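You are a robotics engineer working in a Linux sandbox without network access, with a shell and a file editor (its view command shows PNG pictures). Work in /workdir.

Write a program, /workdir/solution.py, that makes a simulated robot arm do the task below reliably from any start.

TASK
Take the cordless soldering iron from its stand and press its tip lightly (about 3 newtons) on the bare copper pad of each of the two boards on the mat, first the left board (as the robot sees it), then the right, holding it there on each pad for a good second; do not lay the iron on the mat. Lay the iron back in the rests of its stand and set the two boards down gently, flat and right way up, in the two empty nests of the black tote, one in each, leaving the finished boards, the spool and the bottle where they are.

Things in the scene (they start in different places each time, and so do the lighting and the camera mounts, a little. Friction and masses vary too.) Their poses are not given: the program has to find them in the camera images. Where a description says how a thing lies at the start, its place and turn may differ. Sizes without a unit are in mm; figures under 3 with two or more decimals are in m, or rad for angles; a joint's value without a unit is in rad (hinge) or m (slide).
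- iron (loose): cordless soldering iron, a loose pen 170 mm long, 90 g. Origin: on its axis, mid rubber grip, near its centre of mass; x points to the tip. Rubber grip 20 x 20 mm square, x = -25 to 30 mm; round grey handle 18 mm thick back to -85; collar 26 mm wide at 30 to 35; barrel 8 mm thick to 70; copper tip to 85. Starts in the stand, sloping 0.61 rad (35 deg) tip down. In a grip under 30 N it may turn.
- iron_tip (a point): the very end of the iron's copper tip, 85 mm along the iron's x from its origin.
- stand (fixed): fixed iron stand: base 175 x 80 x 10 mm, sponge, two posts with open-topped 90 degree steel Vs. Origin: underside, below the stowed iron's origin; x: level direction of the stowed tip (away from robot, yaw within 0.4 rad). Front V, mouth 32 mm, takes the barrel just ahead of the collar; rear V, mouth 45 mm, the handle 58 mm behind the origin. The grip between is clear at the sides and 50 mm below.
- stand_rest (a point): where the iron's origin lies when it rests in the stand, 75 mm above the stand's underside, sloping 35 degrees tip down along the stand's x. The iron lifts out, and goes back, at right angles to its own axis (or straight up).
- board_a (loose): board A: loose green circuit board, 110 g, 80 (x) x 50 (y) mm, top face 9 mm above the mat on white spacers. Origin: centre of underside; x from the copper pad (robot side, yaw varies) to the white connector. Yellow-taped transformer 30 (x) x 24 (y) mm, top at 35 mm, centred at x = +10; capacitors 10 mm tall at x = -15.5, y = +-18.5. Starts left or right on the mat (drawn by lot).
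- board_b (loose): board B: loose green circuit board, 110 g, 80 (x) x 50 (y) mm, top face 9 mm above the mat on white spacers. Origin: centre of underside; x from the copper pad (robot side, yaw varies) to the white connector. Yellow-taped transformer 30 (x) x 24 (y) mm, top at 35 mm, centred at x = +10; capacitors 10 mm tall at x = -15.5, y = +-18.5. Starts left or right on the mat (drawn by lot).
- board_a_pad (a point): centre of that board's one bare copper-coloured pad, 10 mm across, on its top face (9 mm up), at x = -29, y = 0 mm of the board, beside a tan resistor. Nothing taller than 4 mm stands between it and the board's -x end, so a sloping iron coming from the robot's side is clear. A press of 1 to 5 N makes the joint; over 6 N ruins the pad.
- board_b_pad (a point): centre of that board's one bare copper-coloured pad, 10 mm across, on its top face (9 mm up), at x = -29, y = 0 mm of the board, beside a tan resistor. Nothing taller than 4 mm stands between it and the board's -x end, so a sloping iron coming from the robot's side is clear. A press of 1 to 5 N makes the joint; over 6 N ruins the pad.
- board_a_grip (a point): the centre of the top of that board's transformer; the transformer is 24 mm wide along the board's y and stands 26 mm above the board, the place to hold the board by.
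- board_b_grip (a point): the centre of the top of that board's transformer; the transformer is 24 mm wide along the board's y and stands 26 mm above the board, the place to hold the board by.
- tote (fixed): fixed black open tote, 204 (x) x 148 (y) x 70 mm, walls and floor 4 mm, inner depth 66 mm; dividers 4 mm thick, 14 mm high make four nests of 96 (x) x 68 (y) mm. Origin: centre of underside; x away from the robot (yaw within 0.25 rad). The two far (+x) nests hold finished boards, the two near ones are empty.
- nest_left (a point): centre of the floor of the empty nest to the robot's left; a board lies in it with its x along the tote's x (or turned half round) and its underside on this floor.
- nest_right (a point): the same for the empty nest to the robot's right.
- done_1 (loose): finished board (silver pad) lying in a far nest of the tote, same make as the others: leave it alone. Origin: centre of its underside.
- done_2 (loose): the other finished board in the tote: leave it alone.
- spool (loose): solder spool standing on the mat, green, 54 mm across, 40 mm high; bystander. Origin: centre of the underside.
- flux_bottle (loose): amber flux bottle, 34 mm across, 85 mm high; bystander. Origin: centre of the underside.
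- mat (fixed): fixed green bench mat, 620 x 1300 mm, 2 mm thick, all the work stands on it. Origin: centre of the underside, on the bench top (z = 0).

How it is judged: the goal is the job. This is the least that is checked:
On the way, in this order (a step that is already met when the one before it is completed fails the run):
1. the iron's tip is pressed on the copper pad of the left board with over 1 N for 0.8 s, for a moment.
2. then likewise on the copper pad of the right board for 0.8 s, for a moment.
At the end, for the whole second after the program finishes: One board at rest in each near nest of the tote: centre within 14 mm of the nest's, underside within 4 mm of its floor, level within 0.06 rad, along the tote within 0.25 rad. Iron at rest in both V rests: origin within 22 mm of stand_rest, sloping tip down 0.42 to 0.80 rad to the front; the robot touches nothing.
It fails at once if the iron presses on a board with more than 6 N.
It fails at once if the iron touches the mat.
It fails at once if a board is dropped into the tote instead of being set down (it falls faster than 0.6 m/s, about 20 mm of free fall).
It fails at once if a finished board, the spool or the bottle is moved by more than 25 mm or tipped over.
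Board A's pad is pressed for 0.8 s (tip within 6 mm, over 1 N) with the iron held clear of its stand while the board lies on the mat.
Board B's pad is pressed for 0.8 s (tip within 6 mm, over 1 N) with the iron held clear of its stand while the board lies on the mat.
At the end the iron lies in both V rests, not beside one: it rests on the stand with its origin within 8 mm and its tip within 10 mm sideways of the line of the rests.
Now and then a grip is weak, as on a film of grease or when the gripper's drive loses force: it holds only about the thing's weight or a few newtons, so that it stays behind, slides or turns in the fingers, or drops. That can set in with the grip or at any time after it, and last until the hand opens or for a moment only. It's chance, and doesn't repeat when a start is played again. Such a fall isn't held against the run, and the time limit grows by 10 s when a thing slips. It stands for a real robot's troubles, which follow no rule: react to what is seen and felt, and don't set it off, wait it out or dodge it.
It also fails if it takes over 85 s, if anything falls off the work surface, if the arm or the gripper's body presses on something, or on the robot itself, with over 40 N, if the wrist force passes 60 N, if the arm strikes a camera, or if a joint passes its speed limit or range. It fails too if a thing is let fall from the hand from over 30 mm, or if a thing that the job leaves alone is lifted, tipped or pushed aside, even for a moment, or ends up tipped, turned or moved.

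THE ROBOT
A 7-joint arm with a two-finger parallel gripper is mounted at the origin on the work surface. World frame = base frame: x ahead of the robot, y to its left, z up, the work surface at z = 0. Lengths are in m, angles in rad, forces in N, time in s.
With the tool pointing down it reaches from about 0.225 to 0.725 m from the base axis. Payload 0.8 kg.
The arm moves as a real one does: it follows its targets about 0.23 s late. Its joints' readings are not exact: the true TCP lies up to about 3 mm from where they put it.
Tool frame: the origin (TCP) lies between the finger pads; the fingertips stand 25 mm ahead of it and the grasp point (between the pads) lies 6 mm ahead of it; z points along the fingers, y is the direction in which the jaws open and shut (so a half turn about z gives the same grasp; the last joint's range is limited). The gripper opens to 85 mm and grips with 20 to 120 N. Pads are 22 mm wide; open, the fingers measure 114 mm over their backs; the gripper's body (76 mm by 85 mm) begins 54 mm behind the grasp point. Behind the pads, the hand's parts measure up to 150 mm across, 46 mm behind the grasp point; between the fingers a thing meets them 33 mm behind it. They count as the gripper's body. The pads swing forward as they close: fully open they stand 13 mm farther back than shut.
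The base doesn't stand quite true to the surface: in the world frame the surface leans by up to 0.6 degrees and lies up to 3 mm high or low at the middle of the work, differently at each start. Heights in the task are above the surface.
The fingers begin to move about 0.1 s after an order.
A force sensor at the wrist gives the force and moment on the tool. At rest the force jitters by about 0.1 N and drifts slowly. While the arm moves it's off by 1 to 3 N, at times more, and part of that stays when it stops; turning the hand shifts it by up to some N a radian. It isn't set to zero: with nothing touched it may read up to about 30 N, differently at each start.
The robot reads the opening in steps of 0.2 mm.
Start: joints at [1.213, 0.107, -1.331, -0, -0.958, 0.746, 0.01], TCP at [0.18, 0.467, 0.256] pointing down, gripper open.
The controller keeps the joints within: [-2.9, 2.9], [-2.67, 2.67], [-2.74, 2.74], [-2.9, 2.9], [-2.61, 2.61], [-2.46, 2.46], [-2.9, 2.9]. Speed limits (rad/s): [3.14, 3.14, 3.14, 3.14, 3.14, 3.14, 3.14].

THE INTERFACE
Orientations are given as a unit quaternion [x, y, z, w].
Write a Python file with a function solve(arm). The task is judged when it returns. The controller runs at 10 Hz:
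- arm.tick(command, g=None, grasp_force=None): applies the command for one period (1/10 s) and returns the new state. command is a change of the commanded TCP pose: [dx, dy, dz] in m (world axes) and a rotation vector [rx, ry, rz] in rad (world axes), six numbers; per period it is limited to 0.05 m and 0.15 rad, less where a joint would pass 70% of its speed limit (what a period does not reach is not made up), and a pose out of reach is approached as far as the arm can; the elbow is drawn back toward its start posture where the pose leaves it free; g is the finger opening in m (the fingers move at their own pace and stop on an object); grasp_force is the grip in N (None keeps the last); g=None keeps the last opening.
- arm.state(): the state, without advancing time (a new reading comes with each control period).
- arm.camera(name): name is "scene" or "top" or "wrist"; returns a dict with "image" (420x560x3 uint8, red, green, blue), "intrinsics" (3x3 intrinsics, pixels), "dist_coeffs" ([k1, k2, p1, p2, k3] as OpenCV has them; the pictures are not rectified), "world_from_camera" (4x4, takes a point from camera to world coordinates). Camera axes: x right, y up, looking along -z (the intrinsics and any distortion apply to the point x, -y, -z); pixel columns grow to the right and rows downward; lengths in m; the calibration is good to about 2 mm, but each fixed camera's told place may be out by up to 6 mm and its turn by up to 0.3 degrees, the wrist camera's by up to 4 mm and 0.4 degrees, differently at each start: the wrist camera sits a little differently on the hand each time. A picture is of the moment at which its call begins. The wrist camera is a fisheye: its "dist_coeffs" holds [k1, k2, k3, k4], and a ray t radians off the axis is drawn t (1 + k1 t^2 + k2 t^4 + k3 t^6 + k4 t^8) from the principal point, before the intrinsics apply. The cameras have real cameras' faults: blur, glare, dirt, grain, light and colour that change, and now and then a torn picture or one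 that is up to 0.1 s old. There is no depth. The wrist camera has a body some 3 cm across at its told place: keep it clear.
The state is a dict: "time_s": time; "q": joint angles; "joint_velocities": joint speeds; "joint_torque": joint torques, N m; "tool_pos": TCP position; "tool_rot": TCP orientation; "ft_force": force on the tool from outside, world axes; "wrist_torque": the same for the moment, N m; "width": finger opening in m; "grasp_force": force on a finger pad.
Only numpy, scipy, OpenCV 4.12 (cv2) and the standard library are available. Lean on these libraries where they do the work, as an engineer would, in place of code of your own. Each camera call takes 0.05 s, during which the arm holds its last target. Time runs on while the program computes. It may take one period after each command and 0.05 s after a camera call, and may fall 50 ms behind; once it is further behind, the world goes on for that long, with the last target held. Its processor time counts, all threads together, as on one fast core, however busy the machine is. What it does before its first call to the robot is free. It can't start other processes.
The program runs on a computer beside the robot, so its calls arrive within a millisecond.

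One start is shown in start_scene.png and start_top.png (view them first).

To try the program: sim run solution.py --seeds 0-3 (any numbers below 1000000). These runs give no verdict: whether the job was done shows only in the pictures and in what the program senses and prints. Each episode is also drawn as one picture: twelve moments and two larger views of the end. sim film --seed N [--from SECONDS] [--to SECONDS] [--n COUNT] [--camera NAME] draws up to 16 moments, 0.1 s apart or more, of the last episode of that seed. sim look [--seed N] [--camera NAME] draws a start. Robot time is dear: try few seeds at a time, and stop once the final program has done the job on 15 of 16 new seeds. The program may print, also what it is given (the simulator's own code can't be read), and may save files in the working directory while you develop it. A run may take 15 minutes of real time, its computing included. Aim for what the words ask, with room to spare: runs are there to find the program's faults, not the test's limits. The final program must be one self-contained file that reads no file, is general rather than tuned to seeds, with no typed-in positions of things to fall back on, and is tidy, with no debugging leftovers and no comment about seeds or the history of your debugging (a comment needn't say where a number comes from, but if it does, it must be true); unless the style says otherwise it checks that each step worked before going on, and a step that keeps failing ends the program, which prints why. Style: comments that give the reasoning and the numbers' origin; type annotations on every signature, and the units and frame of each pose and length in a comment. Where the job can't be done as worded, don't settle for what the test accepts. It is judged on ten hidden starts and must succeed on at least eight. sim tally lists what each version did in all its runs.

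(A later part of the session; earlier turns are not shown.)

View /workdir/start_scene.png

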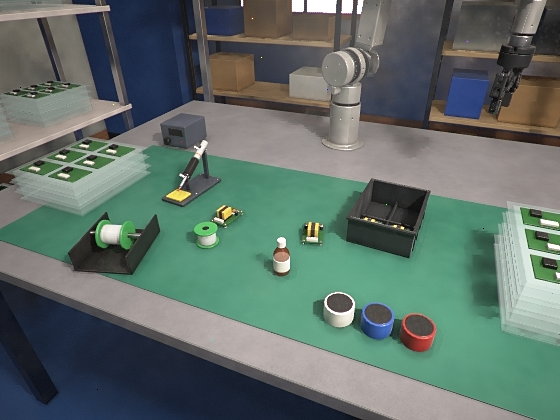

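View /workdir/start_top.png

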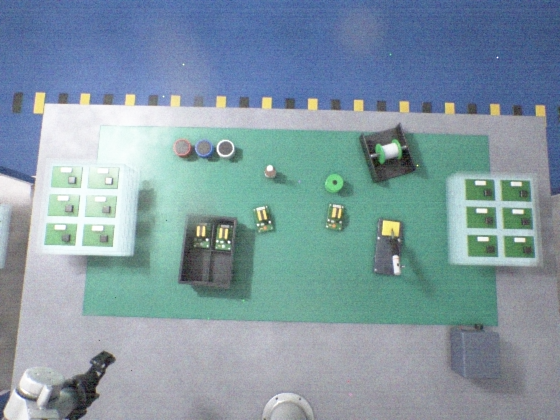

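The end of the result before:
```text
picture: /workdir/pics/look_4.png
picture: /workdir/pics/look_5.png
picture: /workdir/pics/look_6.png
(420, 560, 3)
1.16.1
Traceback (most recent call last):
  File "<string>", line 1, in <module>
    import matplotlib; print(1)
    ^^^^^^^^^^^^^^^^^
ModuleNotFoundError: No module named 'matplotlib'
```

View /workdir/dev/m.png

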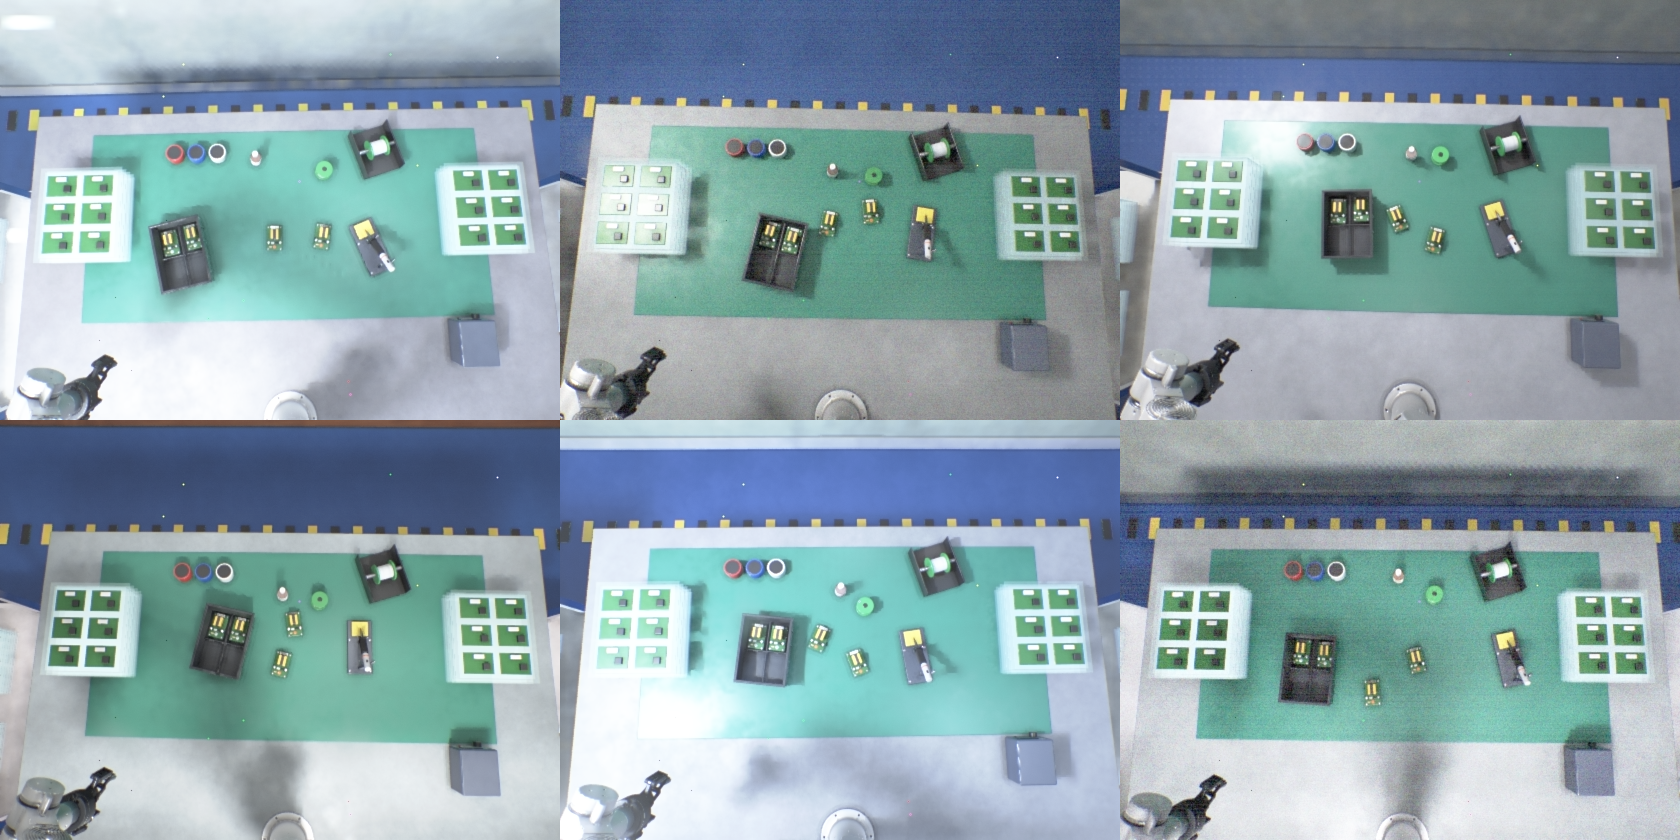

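```bash
cd /workdir; mv s0_*.pkl dev/s0.pkl; cat > dev/a.py <<'E'
import pickle,cv2,numpy as np
from scipy.spatial.transform import Rotation as R
np.set_printoptions(precision=4,suppress=True)
d=pickle.load(open('dev/s0.pkl','rb'))
s=d['state'];T=np.eye(4);T[:3,:3]=R.from_quat(s['tool_rot']).as_matrix();T[:3,3]=s['tool_pos']
print(T);print(np.linalg.inv(T)@d['wrist'][0]['world_from_camera'])
c=d['top'][0]
def ortho(c,z):
    xs=np.arange(0.8,0.15,-0.001);ys=np.arange(0.55,-0.55,-0.001)
    X,Y=np.meshgrid(xs,ys,indexing='ij');P=np.stack([X,Y,0*X+z],-1).reshape(-1,3)
    W=c['world_from_camera'];p=(P-W[:3,3])@W[:3,:3]*[1,-1,-1]
    uv=cv2.projectPoints(p,np.zeros(3),np.zeros(3),c['intrinsics'],c['dist_coeffs'])[0].reshape(*X.shape,2).astype('f4')
    return cv2.remap(c['image'],uv,None,cv2.INTER_CUBIC)
o=ortho(c,0.01)
w=d['wrist'][0]['image']
cv2.imwrite('dev/m.png',np.vstack([o,cv2.resize(w,(o.shape[1],825))])[...,::-1])
E
python3 dev/a.py
```

View /workdir/dev/m.png

```text
[[ 0.3594  0.9332 -0.0063  0.1776]
 [ 0.9331 -0.3595 -0.0133  0.4621]
 [-0.0147 -0.0011 -0.9999  0.2505]
 [ 0.      0.      0.      1.    ]]
[[ 0.001   0.9655  0.2605  0.066 ]
 [ 1.     -0.0007 -0.0011  0.0134]
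 [-0.0009  0.2605 -0.9655 -0.1163]
 [ 0.      0.      0.      1.    ]]
```

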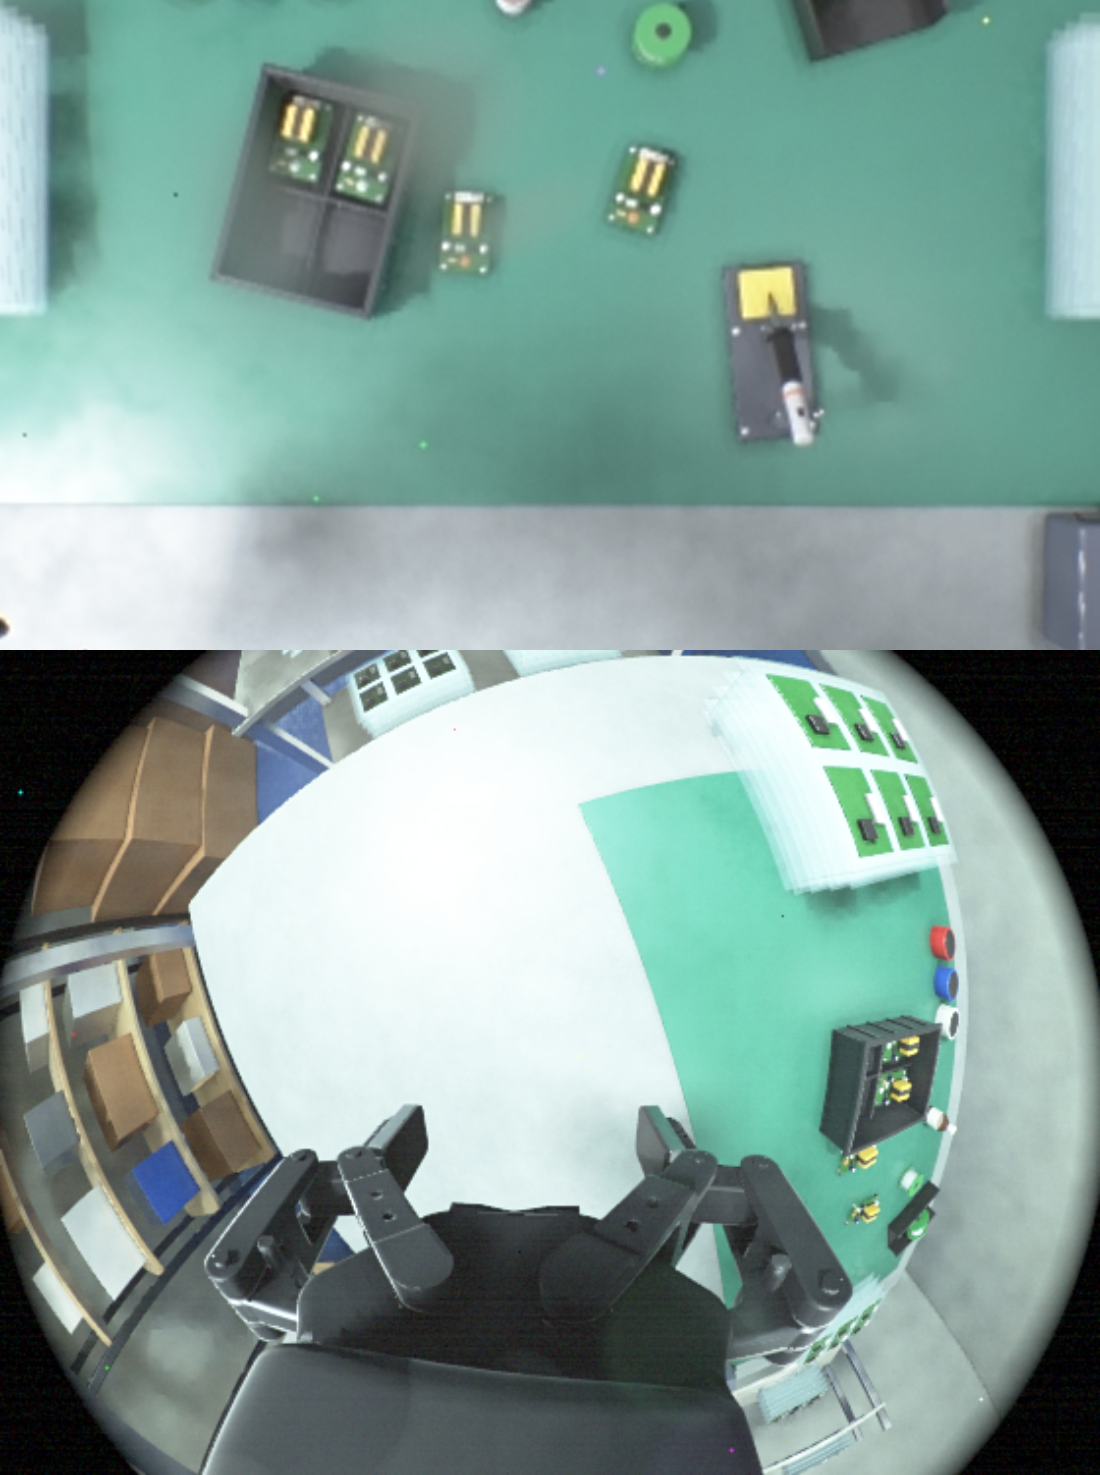

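```bash
cd /workdir; cat > dev/p1.py <<'E'
import numpy as np, cv2, pickle, time, os
from scipy.spatial.transform import Rotation as R
def down(yaw,pitch=0): return R.from_euler('ZY',[yaw,pitch])*R.from_euler('x',np.pi)
def solve(arm):
    s=arm.state(); log=[]; shots=[]
    C=dict(p=s['tool_pos'].copy(),r=R.from_quat(s['tool_rot']))
    def tick(p,r,g=None,f=None):
        s=arm.tick(np.r_[p-C['p'],(r*C['r'].inv()).as_rotvec()],g,f); C['p']=p.copy();C['r']=r
        log.append((p.copy(),r.as_quat(),s)); return s
    def move(p,r,v=0.3,g=None,hold=7):
        p=np.array(p);p0,r0=C['p'],C['r'];w=(r*r0.inv()).as_rotvec()
        n=int(max(np.linalg.norm(p-p0)/v,np.linalg.norm(w)/0.8,0.5)*10)+1
        for i in range(1,n+1):
            u=(1-np.cos(np.pi*i/n))/2; tick(p0+u*(p-p0),R.from_rotvec(u*w)*r0,g)
        for i in range(hold): tick(p,r)
    def snap(tag):
        shots.append((tag,arm.state(),{n:arm.camera(n) for n in ('wrist','top','scene')}))
    snap('start')
    move([0.50,0.22,0.14],down(0));snap('tote')
    move([0.52,0.084,0.10],down(0));snap('bl')
    move([0.56,-0.092,0.075],down(0));snap('br')
    move([0.60,-0.13,0.075],down(1.57));snap('br90')
    move([0.52,-0.10,0.16],down(0));snap('mid')
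    move([0.42,-0.222,0.16],down(0));snap('stand')
    move([0.44,-0.08,0.16],down(-1.57));
    move([0.44,-0.08,0.06],down(-1.57));snap('standside')
    move([0.44,-0.08,0.06],down(-1.57),g=0.02);snap('g20')
    move([0.44,-0.08,0.06],down(-1.57),g=0.0);snap('g0')
    pickle.dump((log,shots),open("dev/p1.pkl","wb"))
E
time sim run dev/p1.py --seeds 0
cat > dev/a.py <<'E'
import pickle,cv2,numpy as np
from scipy.spatial.transform import Rotation as R
np.set_printoptions(precision=2,suppress=True,linewidth=200)
log,shots=pickle.load(open('dev/p1.pkl','rb'))
for p,q,s in log[:90]+log[-28:]: print(round(s['time_s'],2),p*1000,(s['tool_pos']-p)*1000,(R.from_quat(s['tool_rot'])*R.from_quat(q).inv()).as_rotvec()*1000,s['ft_force'],s['wrist_torque'],round(s['width'],4))
for t,s,c in shots: print(t,s['q'])
I=[c['wrist']['image'] for t,s,c in shots[1:]]
cv2.imwrite('dev/m.png',np.vstack([np.hstack(I[i:i+3]) for i in (0,3,6)])[...,::-1])
E
python3 dev/a.py
```

View /workdir/dev/m.png

```text
seed 0: ran (21.1 s)
  peaks (forces smoothed over 0.04 s; joint_speed as a share of its limit): {'wrist_N': 1.29, 'joint_speed': 0.46}
seed 0 drawn, picture: /workdir/pics/film_2_0.png
1 run
0.25 [180.72 459.77 249.43] [-3.17  2.36  1.07] [-0.02  0.19 11.69] [  8.35  16.58 -27.89] [ 0.41 -0.5  -0.17] 0.0854
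0.35 [189.89 452.88 246.29] [-11.56   8.93   4.63] [ 0.77  0.52 42.36] [  7.83  17.07 -27.81] [ 0.41 -0.46 -0.17] 0.0854
0.45 [204.79 441.7  241.18] [-21.25  19.5   11.29] [ 8.4  -2.49 81.65] [  8.13  17.36 -27.19] [ 0.44 -0.46 -0.18] 0.0854
0.55 [224.83 426.64 234.31] [-31.81  29.33  16.77] [ 11.9   -4.47 123.32] [  7.7   17.44 -28.18] [ 0.41 -0.45 -0.17] 0.0854
0.65 [249.26 408.3  225.94] [-41.56  37.85  20.47] [ 11.81  -5.97 162.51] [  7.74  17.91 -27.65] [ 0.4  -0.45 -0.17] 0.0854
0.75 [277.13 387.37 216.39] [-50.6   45.21  23.88] [ 11.    -6.65 197.44] [  6.73  16.36 -27.19] [ 0.39 -0.42 -0.17] 0.0854
0.85 [307.36 364.67 206.02] [-57.68  51.    26.52] [  9.47  -7.4  225.2 ] [  8.36  16.14 -27.59] [ 0.37 -0.42 -0.16] 0.0854
0.95 [338.81 341.05 195.25] [-62.98  54.58  28.17] [  6.36  -6.87 244.51] [  7.74  16.02 -28.43] [ 0.34 -0.4  -0.15] 0.0854
1.05 [370.26 317.43 184.47] [-65.46  56.91  29.73] [  5.69  -8.45 254.42] [  8.31  16.68 -27.54] [ 0.3  -0.38 -0.14] 0.0854
1.15 [400.49 294.73 174.1 ] [-65.01  57.66  30.59] [  5.63 -11.19 254.59] [  9.27  16.79 -27.73] [ 0.31 -0.36 -0.13] 0.0854
1.25 [428.36 273.8  164.55] [-62.7   55.55  29.35] [  3.18 -10.88 244.85] [  8.53  16.54 -27.68] [ 0.28 -0.35 -0.11] 0.0854
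1.35 [452.79 255.45 156.18] [-58.78  50.71  25.99] [ -0.39  -8.27 225.7 ] [  8.41  17.03 -29.37] [ 0.27 -0.32 -0.1 ] 0.0854
1.45 [472.83 240.4  149.31] [-51.95  44.57  22.7 ] [ -2.25  -7.27 197.77] [  9.03  15.21 -28.13] [ 0.27 -0.29 -0.08] 0.0854
1.55 [487.73 229.21 144.21] [-42.52  37.07  19.46] [ -2.9   -8.17 162.27] [  9.17  16.61 -27.71] [ 0.26 -0.29 -0.07] 0.0854
1.65 [496.9  222.33 141.06] [-31.52  28.12  15.09] [ -3.33  -8.82 120.42] [  9.56  16.39 -27.41] [ 0.26 -0.27 -0.06] 0.0854
1.75 [500. 220. 140.] [-19.19  18.18  10.49] [-3.51 -9.57 73.89] [  9.44  16.27 -28.39] [ 0.25 -0.26 -0.04] 0.0854
1.85 [500. 220. 140.] [-9.12 10.44  7.15] [-3.45 -9.97 36.18] [  9.66  15.59 -28.42] [ 0.25 -0.25 -0.04] 0.0854
1.95 [500. 220. 140.] [-3.18  7.3   6.42] [ -2.08 -12.51  16.89] [  9.69  16.01 -28.06] [ 0.28 -0.23 -0.03] 0.0854
2.05 [500. 220. 140.] [-0.46  6.12  6.3 ] [ -1.29 -13.88   8.19] [  9.31  16.13 -27.94] [ 0.28 -0.2  -0.04] 0.0854
2.15 [500. 220. 140.] [0.71 5.59 6.16] [ -1.03 -14.28   4.29] [  8.83  16.28 -28.14] [ 0.28 -0.19 -0.02] 0.0854
2.25 [500. 220. 140.] [1.33 5.3  6.08] [ -0.89 -14.56   2.4 ] [  8.84  16.22 -27.93] [ 0.28 -0.18 -0.03] 0.0854
2.35 [500. 220. 140.] [1.66 5.06 5.98] [ -0.86 -14.62   1.35] [  8.86  16.15 -27.93] [ 0.28 -0.19 -0.03] 0.0854
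2.45 [500. 220. 140.] [1.85 4.87 5.91] [ -0.87 -14.6    0.72] [  8.79  16.28 -28.07] [ 0.29 -0.19 -0.03] 0.0854
2.7 [501.34 210.89 137.32] [ 0.71 13.68  8.49] [ -0.75 -14.44  -0.16] [  8.81  16.49 -28.12] [ 0.29 -0.18 -0.03] 0.0854
2.8 [505. 186. 130.] [-1.56 36.08 15.58] [  0.23 -15.92   1.45] [  9.28  17.11 -27.83] [ 0.35 -0.2  -0.03] 0.0854
2.9 [510. 152. 120.] [-4.59 58.56 21.89] [  0.19 -16.1    2.7 ] [  8.96  16.92 -27.32] [ 0.37 -0.17 -0.03] 0.0854
3.0 [515. 118. 110.] [-6.13 70.23 25.13] [ -1.18 -15.03   1.7 ] [  8.39  15.75 -27.39] [ 0.33 -0.18 -0.03] 0.0854
3.1 [518.66  93.11 102.68] [-5.06 66.47 24.34] [ -2.39 -14.85  -0.01] [  9.68  17.06 -27.44] [ 0.29 -0.2  -0.04] 0.0854
3.2 [520.  84. 100.] [-2.33 46.4  18.53] [ -3.91 -13.8   -2.67] [  8.91  15.06 -28.16] [ 0.24 -0.21 -0.04] 0.0854
3.3 [520.  84. 100.] [ 0.06 24.15 11.89] [ -4.89 -12.48  -4.72] [  9.2   14.83 -28.39] [ 0.21 -0.2  -0.03] 0.0854
3.4 [520.  84. 100.] [ 1.45 12.01  8.47] [ -4.9  -13.13  -4.24] [  8.76  15.11 -27.81] [ 0.23 -0.2  -0.01] 0.0854
3.5 [520.  84. 100.] [2.06 7.97 7.13] [ -2.81 -14.31  -1.87] [  9.02  16.19 -28.06] [ 0.28 -0.2  -0.03] 0.0854
3.6 [520.  84. 100.] [2.24 6.45 6.62] [ -1.78 -14.98  -0.09] [  8.81  16.18 -28.13] [ 0.28 -0.19 -0.03] 0.0854
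3.7 [520.  84. 100.] [2.23 5.8  6.31] [ -1.36 -15.09   0.8 ] [  8.91  16.16 -27.94] [ 0.29 -0.19 -0.02] 0.0854
3.8 [520.  84. 100.] [2.2  5.37 6.11] [ -1.22 -15.04   0.97] [  8.99  16.14 -27.93] [ 0.28 -0.2  -0.02] 0.0854
3.9 [520.  84. 100.] [2.17 5.07 5.99] [ -1.16 -14.95   0.8 ] [  8.99  16.05 -28.04] [ 0.29 -0.19 -0.02] 0.0854
4.15 [521.98  75.29  98.76] [ 0.22 13.3   7.11] [ -0.9  -14.82   0.65] [  8.83  16.48 -27.92] [ 0.31 -0.19 -0.03] 0.0854
4.25 [527.53  50.87  95.29] [-4.52 35.07 10.63] [  0.01 -15.7    2.09] [  8.9   16.74 -27.62] [ 0.35 -0.18 -0.04] 0.0854
4.35 [535.55  15.58  90.28] [-9.62 59.3  14.52] [  0.31 -17.2    3.25] [  9.11  16.96 -27.82] [ 0.37 -0.2  -0.03] 0.0854
4.45 [544.45 -23.58  84.72] [-14.68  76.41  15.45] [ -0.62 -12.77   2.62] [  8.86  17.42 -28.61] [ 0.34 -0.16 -0.03] 0.0854
4.55 [552.47 -58.87  79.71] [-14.52  81.75  16.27] [ -0.94 -15.01   1.48] [  9.75  17.45 -28.47] [ 0.33 -0.2  -0.02] 0.0854
4.65 [558.02 -83.29  76.24] [-12.02  72.08  14.88] [ -1.94 -15.02  -0.66] [  9.64  15.88 -28.14] [ 0.27 -0.2  -0.03] 0.0854
4.75 [560. -92.  75.] [-7.6  49.03 11.12] [ -2.72 -13.78  -3.12] [  8.88  14.59 -27.5 ] [ 0.23 -0.21 -0.03] 0.0854
4.85 [560. -92.  75.] [-3.44 25.58  7.45] [ -3.16 -12.95  -4.98] [  9.3   14.54 -28.31] [ 0.21 -0.21 -0.03] 0.0854
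4.95 [560. -92.  75.] [-1.35 13.26  5.61] [ -2.27 -11.99  -4.52] [  9.11  15.38 -28.16] [ 0.23 -0.2  -0.04] 0.0854
5.05 [560. -92.  75.] [0.58 8.93 5.68] [ -1.07 -13.67  -1.76] [  9.07  15.85 -27.86] [ 0.28 -0.21 -0.02] 0.0854
5.15 [560. -92.  75.] [1.65 7.03 6.02] [ -0.98 -14.85   0.13] [  8.65  15.91 -28.04] [ 0.27 -0.2  -0.02] 0.0854
5.25 [560. -92.  75.] [1.95 6.22 5.96] [ -0.87 -14.78   1.03] [  8.86  15.83 -27.81] [ 0.28 -0.19 -0.03] 0.0854
5.35 [560. -92.  75.] [2.11 5.66 5.93] [ -0.91 -14.83   1.1 ] [  8.99  16.24 -27.73] [ 0.29 -0.19 -0.02] 0.0854
5.45 [560. -92.  75.] [2.18 5.27 5.9 ] [ -0.91 -14.85   0.87] [  8.91  16.13 -27.84] [ 0.28 -0.19 -0.03] 0.0854
5.7 [560.25 -92.23  75.  ] [1.96 4.94 5.82] [ -0.83 -14.79  -9.1 ] [  8.88  16.15 -27.87] [ 0.28 -0.19 -0.04] 0.0854
5.8 [560.98 -92.93  75.  ] [1.32 5.45 5.81] [ -0.65 -14.83 -33.7 ] [  8.99  16.21 -27.89] [ 0.3  -0.2  -0.02] 0.0854
5.9 [562.18 -94.07  75.  ] [0.3  6.18 5.8 ] [ -0.35 -14.36 -66.85] [  8.91  15.91 -27.63] [ 0.29 -0.19 -0.03] 0.0854
6.0 [563.82 -95.63  75.  ] [-0.54  6.9   5.79] [  -0.04  -14.61 -103.24] [  9.29  16.44 -27.64] [ 0.29 -0.2  -0.04] 0.0854
6.1 [565.86 -97.56  75.  ] [-1.46  7.85  5.79] [   1.05  -14.53 -139.6 ] [  9.03  16.6  -27.73] [ 0.29 -0.22 -0.05] 0.0854
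6.2 [568.24 -99.83  75.  ] [-2.37  8.66  5.73] [   2.16  -14.23 -173.56] [  8.82  16.22 -27.64] [ 0.28 -0.23 -0.06] 0.0854
6.3 [ 570.92 -102.37   75.  ] [-3.16  9.39  5.68] [   3.44  -13.86 -203.67] [  8.36  15.9  -27.81] [ 0.28 -0.25 -0.07] 0.0854
6.4 [ 573.82 -105.13   75.  ] [-3.82 10.    5.62] [   4.83  -13.29 -228.99] [  8.66  16.42 -28.18] [ 0.28 -0.28 -0.08] 0.0854
6.5 [ 576.87 -108.03   75.  ] [-4.35 10.46  5.54] [   6.29  -12.49 -248.77] [  8.07  16.27 -28.13] [ 0.28 -0.3  -0.09] 0.0854
6.6 [ 580. -111.   75.] [-4.73 10.77  5.47] [   7.73  -11.5  -262.46] [  8.46  16.19 -28.05] [ 0.28 -0.33 -0.12] 0.0854
6.7 [ 583.13 -113.97   75.  ] [-4.94 10.93  5.38] [   9.11  -10.29 -269.69] [  9.57  16.5  -27.42] [ 0.3  -0.36 -0.13] 0.0854
6.8 [ 586.18 -116.87   75.  ] [-4.97 10.92  5.29] [  10.35   -8.96 -270.27] [  8.39  16.41 -28.07] [ 0.31 -0.39 -0.14] 0.0854
6.9 [ 589.08 -119.63   75.  ] [-4.84 10.76  5.19] [  11.44   -7.49 -264.2 ] [  8.22  16.62 -26.94] [ 0.32 -0.41 -0.15] 0.0854
7.0 [ 591.76 -122.17   75.  ] [-4.54 10.43  5.09] [  12.33   -6.01 -251.64] [  8.46  16.76 -27.69] [ 0.34 -0.44 -0.16] 0.0854
7.1 [ 594.14 -124.44   75.  ] [-4.08  9.95  4.99] [  13.03   -4.57 -232.86] [  8.55  16.98 -27.45] [ 0.36 -0.46 -0.16] 0.0854
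7.2 [ 596.18 -126.37   75.  ] [-3.48  9.34  4.9 ] [  13.57   -3.19 -208.34] [  8.12  16.82 -27.75] [ 0.37 -0.48 -0.18] 0.0854
7.3 [ 597.82 -127.93   75.  ] [-2.75  8.61  4.82] [  13.96   -1.98 -178.69] [  8.21  16.64 -28.07] [ 0.39 -0.5  -0.19] 0.0854
7.4 [ 599.02 -129.07   75.  ] [-1.89  7.77  4.74] [  14.22   -1.   -144.64] [  8.12  16.92 -27.41] [ 0.41 -0.5  -0.18] 0.0854
7.5 [ 599.75 -129.77   75.  ] [-0.95  6.84  4.68] [  14.4    -0.25 -107.01] [  8.12  16.9  -27.68] [ 0.43 -0.53 -0.18] 0.0854
7.6 [ 600. -130.   75.] [0.08 5.86 4.63] [ 14.53   0.22 -66.75] [  8.19  16.86 -28.09] [ 0.45 -0.52 -0.18] 0.0854
7.7 [ 600. -130.   75.] [0.9  5.08 4.61] [ 14.64   0.48 -34.09] [  8.08  16.91 -28.06] [ 0.45 -0.53 -0.19] 0.0854
7.8 [ 600. -130.   75.] [1.33 4.7  4.78] [ 14.69   0.53 -16.01] [  8.17  17.01 -27.96] [ 0.46 -0.52 -0.18] 0.0854
7.9 [ 600. -130.   75.] [1.79 4.53 5.29] [14.54 -0.34 -7.14] [  8.11  16.98 -27.72] [ 0.46 -0.52 -0.18] 0.0854
8.0 [ 600. -130.   75.] [2.01 4.49 5.57] [14.54 -0.77 -3.09] [  7.99  16.67 -27.82] [ 0.45 -0.52 -0.18] 0.0854
8.1 [ 600. -130.   75.] [2.04 4.59 5.61] [14.85 -0.81 -1.33] [  8.17  16.92 -27.82] [ 0.47 -0.52 -0.18] 0.0854
8.2 [ 600. -130.   75.] [2.13 4.54 5.71] [14.8  -1.03 -0.59] [  8.09  16.78 -27.84] [ 0.46 -0.51 -0.18] 0.0854
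8.3 [ 600. -130.   75.] [2.16 4.51 5.74] [14.78 -1.1  -0.3 ] [  8.14  16.77 -27.89] [ 0.46 -0.52 -0.18] 0.0854
8.55 [ 599.51 -129.82   75.52] [2.69 4.3  5.27] [14.75 -1.27  9.53] [  8.01  16.76 -27.86] [ 0.46 -0.52 -0.17] 0.0854
8.65 [ 598.04 -129.27   77.08] [4.15 3.76 3.7 ] [14.75 -1.43 34.29] [  8.05  16.46 -27.98] [ 0.46 -0.51 -0.18] 0.0854
8.75 [ 595.64 -128.37   79.63] [6.44 2.87 1.66] [14.61 -2.24 67.01] [  8.55  16.82 -28.13] [ 0.46 -0.54 -0.18] 0.0854
8.85 [ 592.36 -127.14   83.12] [8.45 1.91 0.39] [ 14.23  -3.7  103.01] [  7.91  16.89 -28.23] [ 0.45 -0.52 -0.17] 0.0854
8.95 [ 588.28 -125.61   87.45] [10.12  0.9  -1.57] [ 14.07  -4.4  138.74] [  7.51  16.24 -28.31] [ 0.43 -0.51 -0.17] 0.0854
9.05 [ 583.51 -123.82   92.52] [11.77 -0.11 -3.32] [ 13.69  -5.49 172.08] [  7.88  16.19 -27.89] [ 0.41 -0.51 -0.18] 0.0854
9.15 [ 578.16 -121.81   98.21] [13.43 -0.62 -4.72] [ 13.22  -7.13 202.21] [  8.75  16.7  -27.8 ] [ 0.41 -0.51 -0.19] 0.0854
9.25 [ 572.36 -119.64  104.37] [14.78 -1.08 -5.9 ] [ 12.66  -8.73 227.39] [  8.55  16.56 -27.86] [ 0.38 -0.49 -0.18] 0.0854
9.35 [ 566.26 -117.35  110.85] [15.88 -1.29 -6.75] [ 12.08 -10.47 247.08] [  8.84  16.61 -28.11] [ 0.36 -0.47 -0.18] 0.0854
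9.45 [ 560.  -115.   117.5] [16.68 -1.33 -7.24] [ 11.44 -12.28 260.65] [  8.72  16.67 -27.41] [ 0.33 -0.45 -0.17] 0.0854
9.55 [ 553.74 -112.65  124.15] [17.15 -1.15 -7.39] [ 10.83 -14.05 267.76] [  8.89  16.61 -28.34] [ 0.32 -0.43 -0.16] 0.0854
9.65 [ 547.64 -110.36  130.63] [17.24 -0.96 -7.2 ] [  9.75 -15.53 268.34] [  9.34  15.97 -27.76] [ 0.3  -0.39 -0.15] 0.0854
9.75 [ 541.84 -108.19  136.79] [16.96 -0.87 -6.63] [  8.13 -16.72 262.25] [  8.75  16.13 -27.9 ] [ 0.28 -0.37 -0.13] 0.0854
16.65 [440. -80.  60.] [2.55 4.38 6.54] [-14.97   0.04   0.01] [  8.39  15.25 -27.76] [ 0.61 -0.02  0.17] 0.0854
16.75 [440. -80.  60.] [2.42 4.41 6.24] [-14.91   0.37   0.04] [  8.3   15.35 -27.82] [ 0.61 -0.02  0.16] 0.0854
17.0 [440. -80.  60.] [2.28 4.43 5.9 ] [-14.87   0.73   0.04] [  8.42  15.14 -27.78] [ 0.61 -0.01  0.18] 0.0854
17.1 [440. -80.  60.] [2.3  4.43 5.87] [-14.88   0.69   0.04] [  8.52  15.25 -27.74] [ 0.61 -0.02  0.17] 0.0732
17.2 [440. -80.  60.] [2.26 4.43 5.81] [-14.86   0.76   0.04] [  8.45  15.12 -27.79] [ 0.61 -0.02  0.17] 0.0591
17.3 [440. -80.  60.] [2.31 4.43 5.8 ] [-14.88   0.62   0.05] [  8.35  15.12 -27.83] [ 0.62 -0.02  0.17] 0.044
17.4 [440. -80.  60.] [2.33 4.42 5.77] [-14.88   0.55   0.03] [  8.32  15.13 -27.81] [ 0.61 -0.02  0.16] 0.0282
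17.5 [440. -80.  60.] [2.35 4.42 5.75] [-14.89   0.48   0.04] [  8.34  15.1  -27.85] [ 0.61 -0.02  0.17] 0.02
17.6 [440. -80.  60.] [2.4  4.42 5.74] [-14.91   0.34   0.06] [  8.4   15.05 -27.96] [ 0.61 -0.01  0.17] 0.02
17.7 [440. -80.  60.] [2.23 4.44 5.72] [-14.84   0.9    0.04] [  8.29  15.13 -27.88] [ 0.6  -0.01  0.17] 0.02
17.8 [440. -80.  60.] [2.19 4.44 5.7 ] [-14.81   1.06   0.04] [  8.33  15.25 -27.84] [ 0.61 -0.02  0.17] 0.02
17.9 [440. -80.  60.] [2.16 4.45 5.69] [-14.8    1.17   0.03] [  8.33  15.23 -27.84] [ 0.61 -0.02  0.17] 0.02
18.0 [440. -80.  60.] [2.14 4.46 5.67] [-14.77   1.28   0.03] [  8.38  15.24 -27.79] [ 0.61 -0.02  0.17] 0.02
18.1 [440. -80.  60.] [2.12 4.46 5.66] [-14.77   1.34   0.04] [  8.4   15.13 -27.86] [ 0.6  -0.01  0.17] 0.02
18.2 [440. -80.  60.] [2.09 4.46 5.64] [-14.76   1.42   0.04] [  8.36  15.17 -27.89] [ 0.61 -0.02  0.16] 0.02
18.45 [440. -80.  60.] [2.08 4.46 5.62] [-14.75   1.49   0.05] [  8.33  15.11 -27.85] [ 0.61 -0.01  0.17] 0.02
18.55 [440. -80.  60.] [2.08 4.46 5.61] [-14.75   1.5    0.04] [  8.4   15.17 -27.85] [ 0.62 -0.02  0.17] 0.0067
18.65 [440. -80.  60.] [2.06 4.47 5.6 ] [-14.74   1.57   0.04] [  8.39  15.19 -27.91] [ 0.61 -0.02  0.17] 0.0
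18.75 [440. -80.  60.] [2.06 4.46 5.59] [-14.74   1.57   0.05] [  8.39  15.14 -27.87] [ 0.61 -0.02  0.16] 0.0
18.85 [440. -80.  60.] [2.05 4.47 5.57] [-14.73   1.61   0.04] [  8.38  15.13 -27.83] [ 0.61 -0.03  0.17] 0.0
18.95 [440. -80.  60.] [2.04 4.47 5.56] [-14.74   1.64   0.05] [  8.4   15.16 -27.9 ] [ 0.61 -0.02  0.16] 0.0
19.05 [440. -80.  60.] [2.04 4.47 5.55] [-14.72   1.67   0.05] [  8.46  15.1  -27.82] [ 0.61 -0.03  0.17] 0.0
19.15 [440. -80.  60.] [2.03 4.47 5.54] [-14.72   1.7    0.05] [  8.48  15.13 -27.88] [ 0.61 -0.02  0.17] 0.0
19.25 [440. -80.  60.] [2.04 4.47 5.55] [-14.72   1.64   0.03] [  8.38  15.17 -27.85] [ 0.6  -0.03  0.16] 0.0
19.35 [440. -80.  60.] [2.11 4.46 5.72] [-14.78   1.31   0.06] [  8.37  15.09 -28.01] [ 0.61 -0.02  0.18] 0.0
19.45 [440. -80.  60.] [2.1  4.46 5.77] [-14.77   1.28   0.04] [  8.25  15.14 -27.83] [ 0.61 -0.02  0.16] 0.0
19.55 [440. -80.  60.] [2.15 4.45 5.82] [-14.8    1.13   0.04] [  8.28  15.11 -27.97] [ 0.61 -0.01  0.17] 0.0
19.65 [440. -80.  60.] [2.28 4.43 5.85] [-14.86   0.81   0.04] [  8.45  15.24 -27.81] [ 0.61 -0.02  0.17] 0.0
start [ 1.21  0.11 -1.34  0.   -0.96  0.75  0.01]
tote [ 0.44  0.29 -1.38 -0.01 -0.83  0.62  0.44]
bl [ 0.18  0.27 -1.5  -0.   -0.82  0.54  0.18]
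br [-0.15  0.41 -1.39  0.   -0.77  0.56 -0.15]
br90 [-0.21  0.56 -1.2   0.01 -0.73  0.66 -1.78]
mid [-0.17  0.22 -1.41  0.   -0.87  0.62 -0.17]
stand [-0.47  0.05 -1.59  0.01 -0.93  0.56 -0.47]
standside [-0.15  0.09 -1.78 -0.02 -0.86  0.41  1.43]
g20 [-0.15  0.09 -1.79 -0.02 -0.85  0.41  1.43]
g0 [-0.15  0.09 -1.79 -0.02 -0.85  0.41  1.43]

real	0m32.044s
user	0m0.024s
sys	0m0.011s
```

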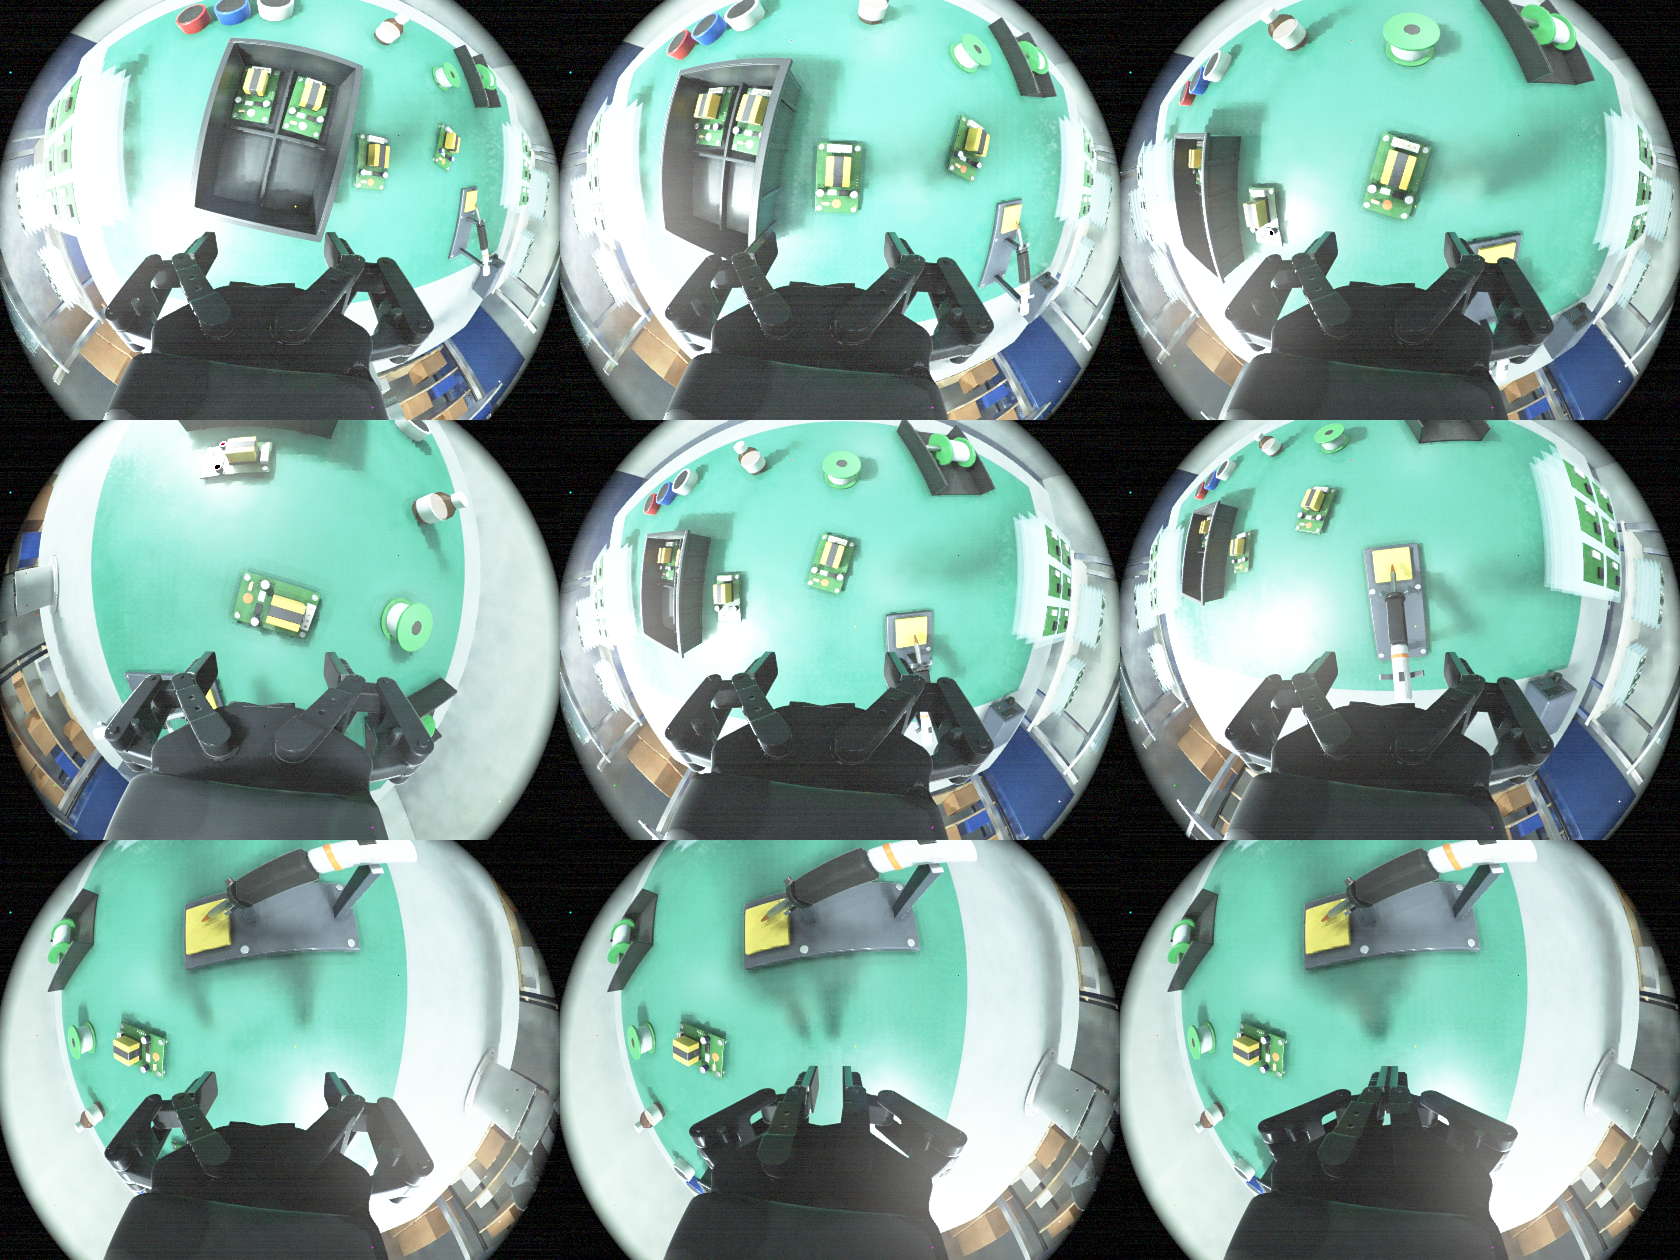

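```bash
cd /workdir; cat > dev/u.py <<'E'
import pickle,cv2,numpy as np
from scipy.spatial.transform import Rotation as R
np.set_printoptions(precision=2,suppress=True,linewidth=200)
def proj(c,P):
    W=c['world_from_camera'];p=(P.reshape(-1,3)-W[:3,3])@W[:3,:3]*[1,-1,-1]
    if len(c['dist_coeffs'])==4: return cv2.fisheye.projectPoints(p[None],np.zeros(3),np.zeros(3),c['intrinsics'],c['dist_coeffs'])[0].reshape(*P.shape[:-1],2)
    return cv2.projectPoints(p,np.zeros(3),np.zeros(3),c['intrinsics'],c['dist_coeffs'])[0].reshape(*P.shape[:-1],2)
def plane(c,o,ex,ey,hx,hy,res,grid=0.01):
    xs=np.arange(hx,-hx,-res);ys=np.arange(hy,-hy,-res)
    X,Y=np.meshgrid(xs,ys,indexing='ij');P=np.array(o)+X[...,None]*np.array(ex)+Y[...,None]*np.array(ey)
    im=cv2.remap(c['image'],proj(c,P).astype('f4'),None,cv2.INTER_CUBIC)
    if grid:
      for i in range(-20,21):
        for j in range(-20,21):
            cv2.circle(im,(int(round((hy-j*grid)/res)),int(round((hx-i*grid)/res))),3 if i==j==0 else 1,(255,0,0),-1)
    return im
def ortho(c,x,y,z,yaw,hx,hy,res,grid=0.01):
    return plane(c,[x,y,z],[np.cos(yaw),np.sin(yaw),0],[-np.sin(yaw),np.cos(yaw),0],hx,hy,res,grid)
def save(rows,f='dev/m.png'):
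    def pad(i,h,w): return np.pad(i,((0,h-i.shape[0]),(0,w-i.shape[1]),(0,0)))
    rr=[np.hstack([pad(i,max(j.shape[0] for j in r),i.shape[1]) for i in r]) for r in rows]
    w=max(r.shape[1] for r in rr)
    cv2.imwrite(f,np.vstack([pad(r,r.shape[0],w) for r in rr])[...,::-1])
E
cat > dev/a.py <<'E'
from u import *
log,shots=pickle.load(open('dev/p1.pkl','rb'))
S={t:c['wrist'] for t,s,c in shots}
save([[ortho(S['bl'],.567,.084,.011,0,.06,.05,.0002),ortho(S['br'],.608,-.092,.011,-.25,.06,.05,.0002),ortho(S['br90'],.608,-.092,.011,-.25,.06,.05,.0002)],
[ortho(S['stand'],.45,-.222,.012,0.09,.12,.07,.0003),ortho(S['tote'],.61,.22,.072,-.24,.13,.1,.0004),cv2.resize(S['standside']['image'][:160,170:430],None,fx=2.7,fy=2.7,interpolation=cv2.INTER_CUBIC)]])
E
python3 dev/a.py
```

View /workdir/dev/m.png

View /workdir/pics/film_2_0.png

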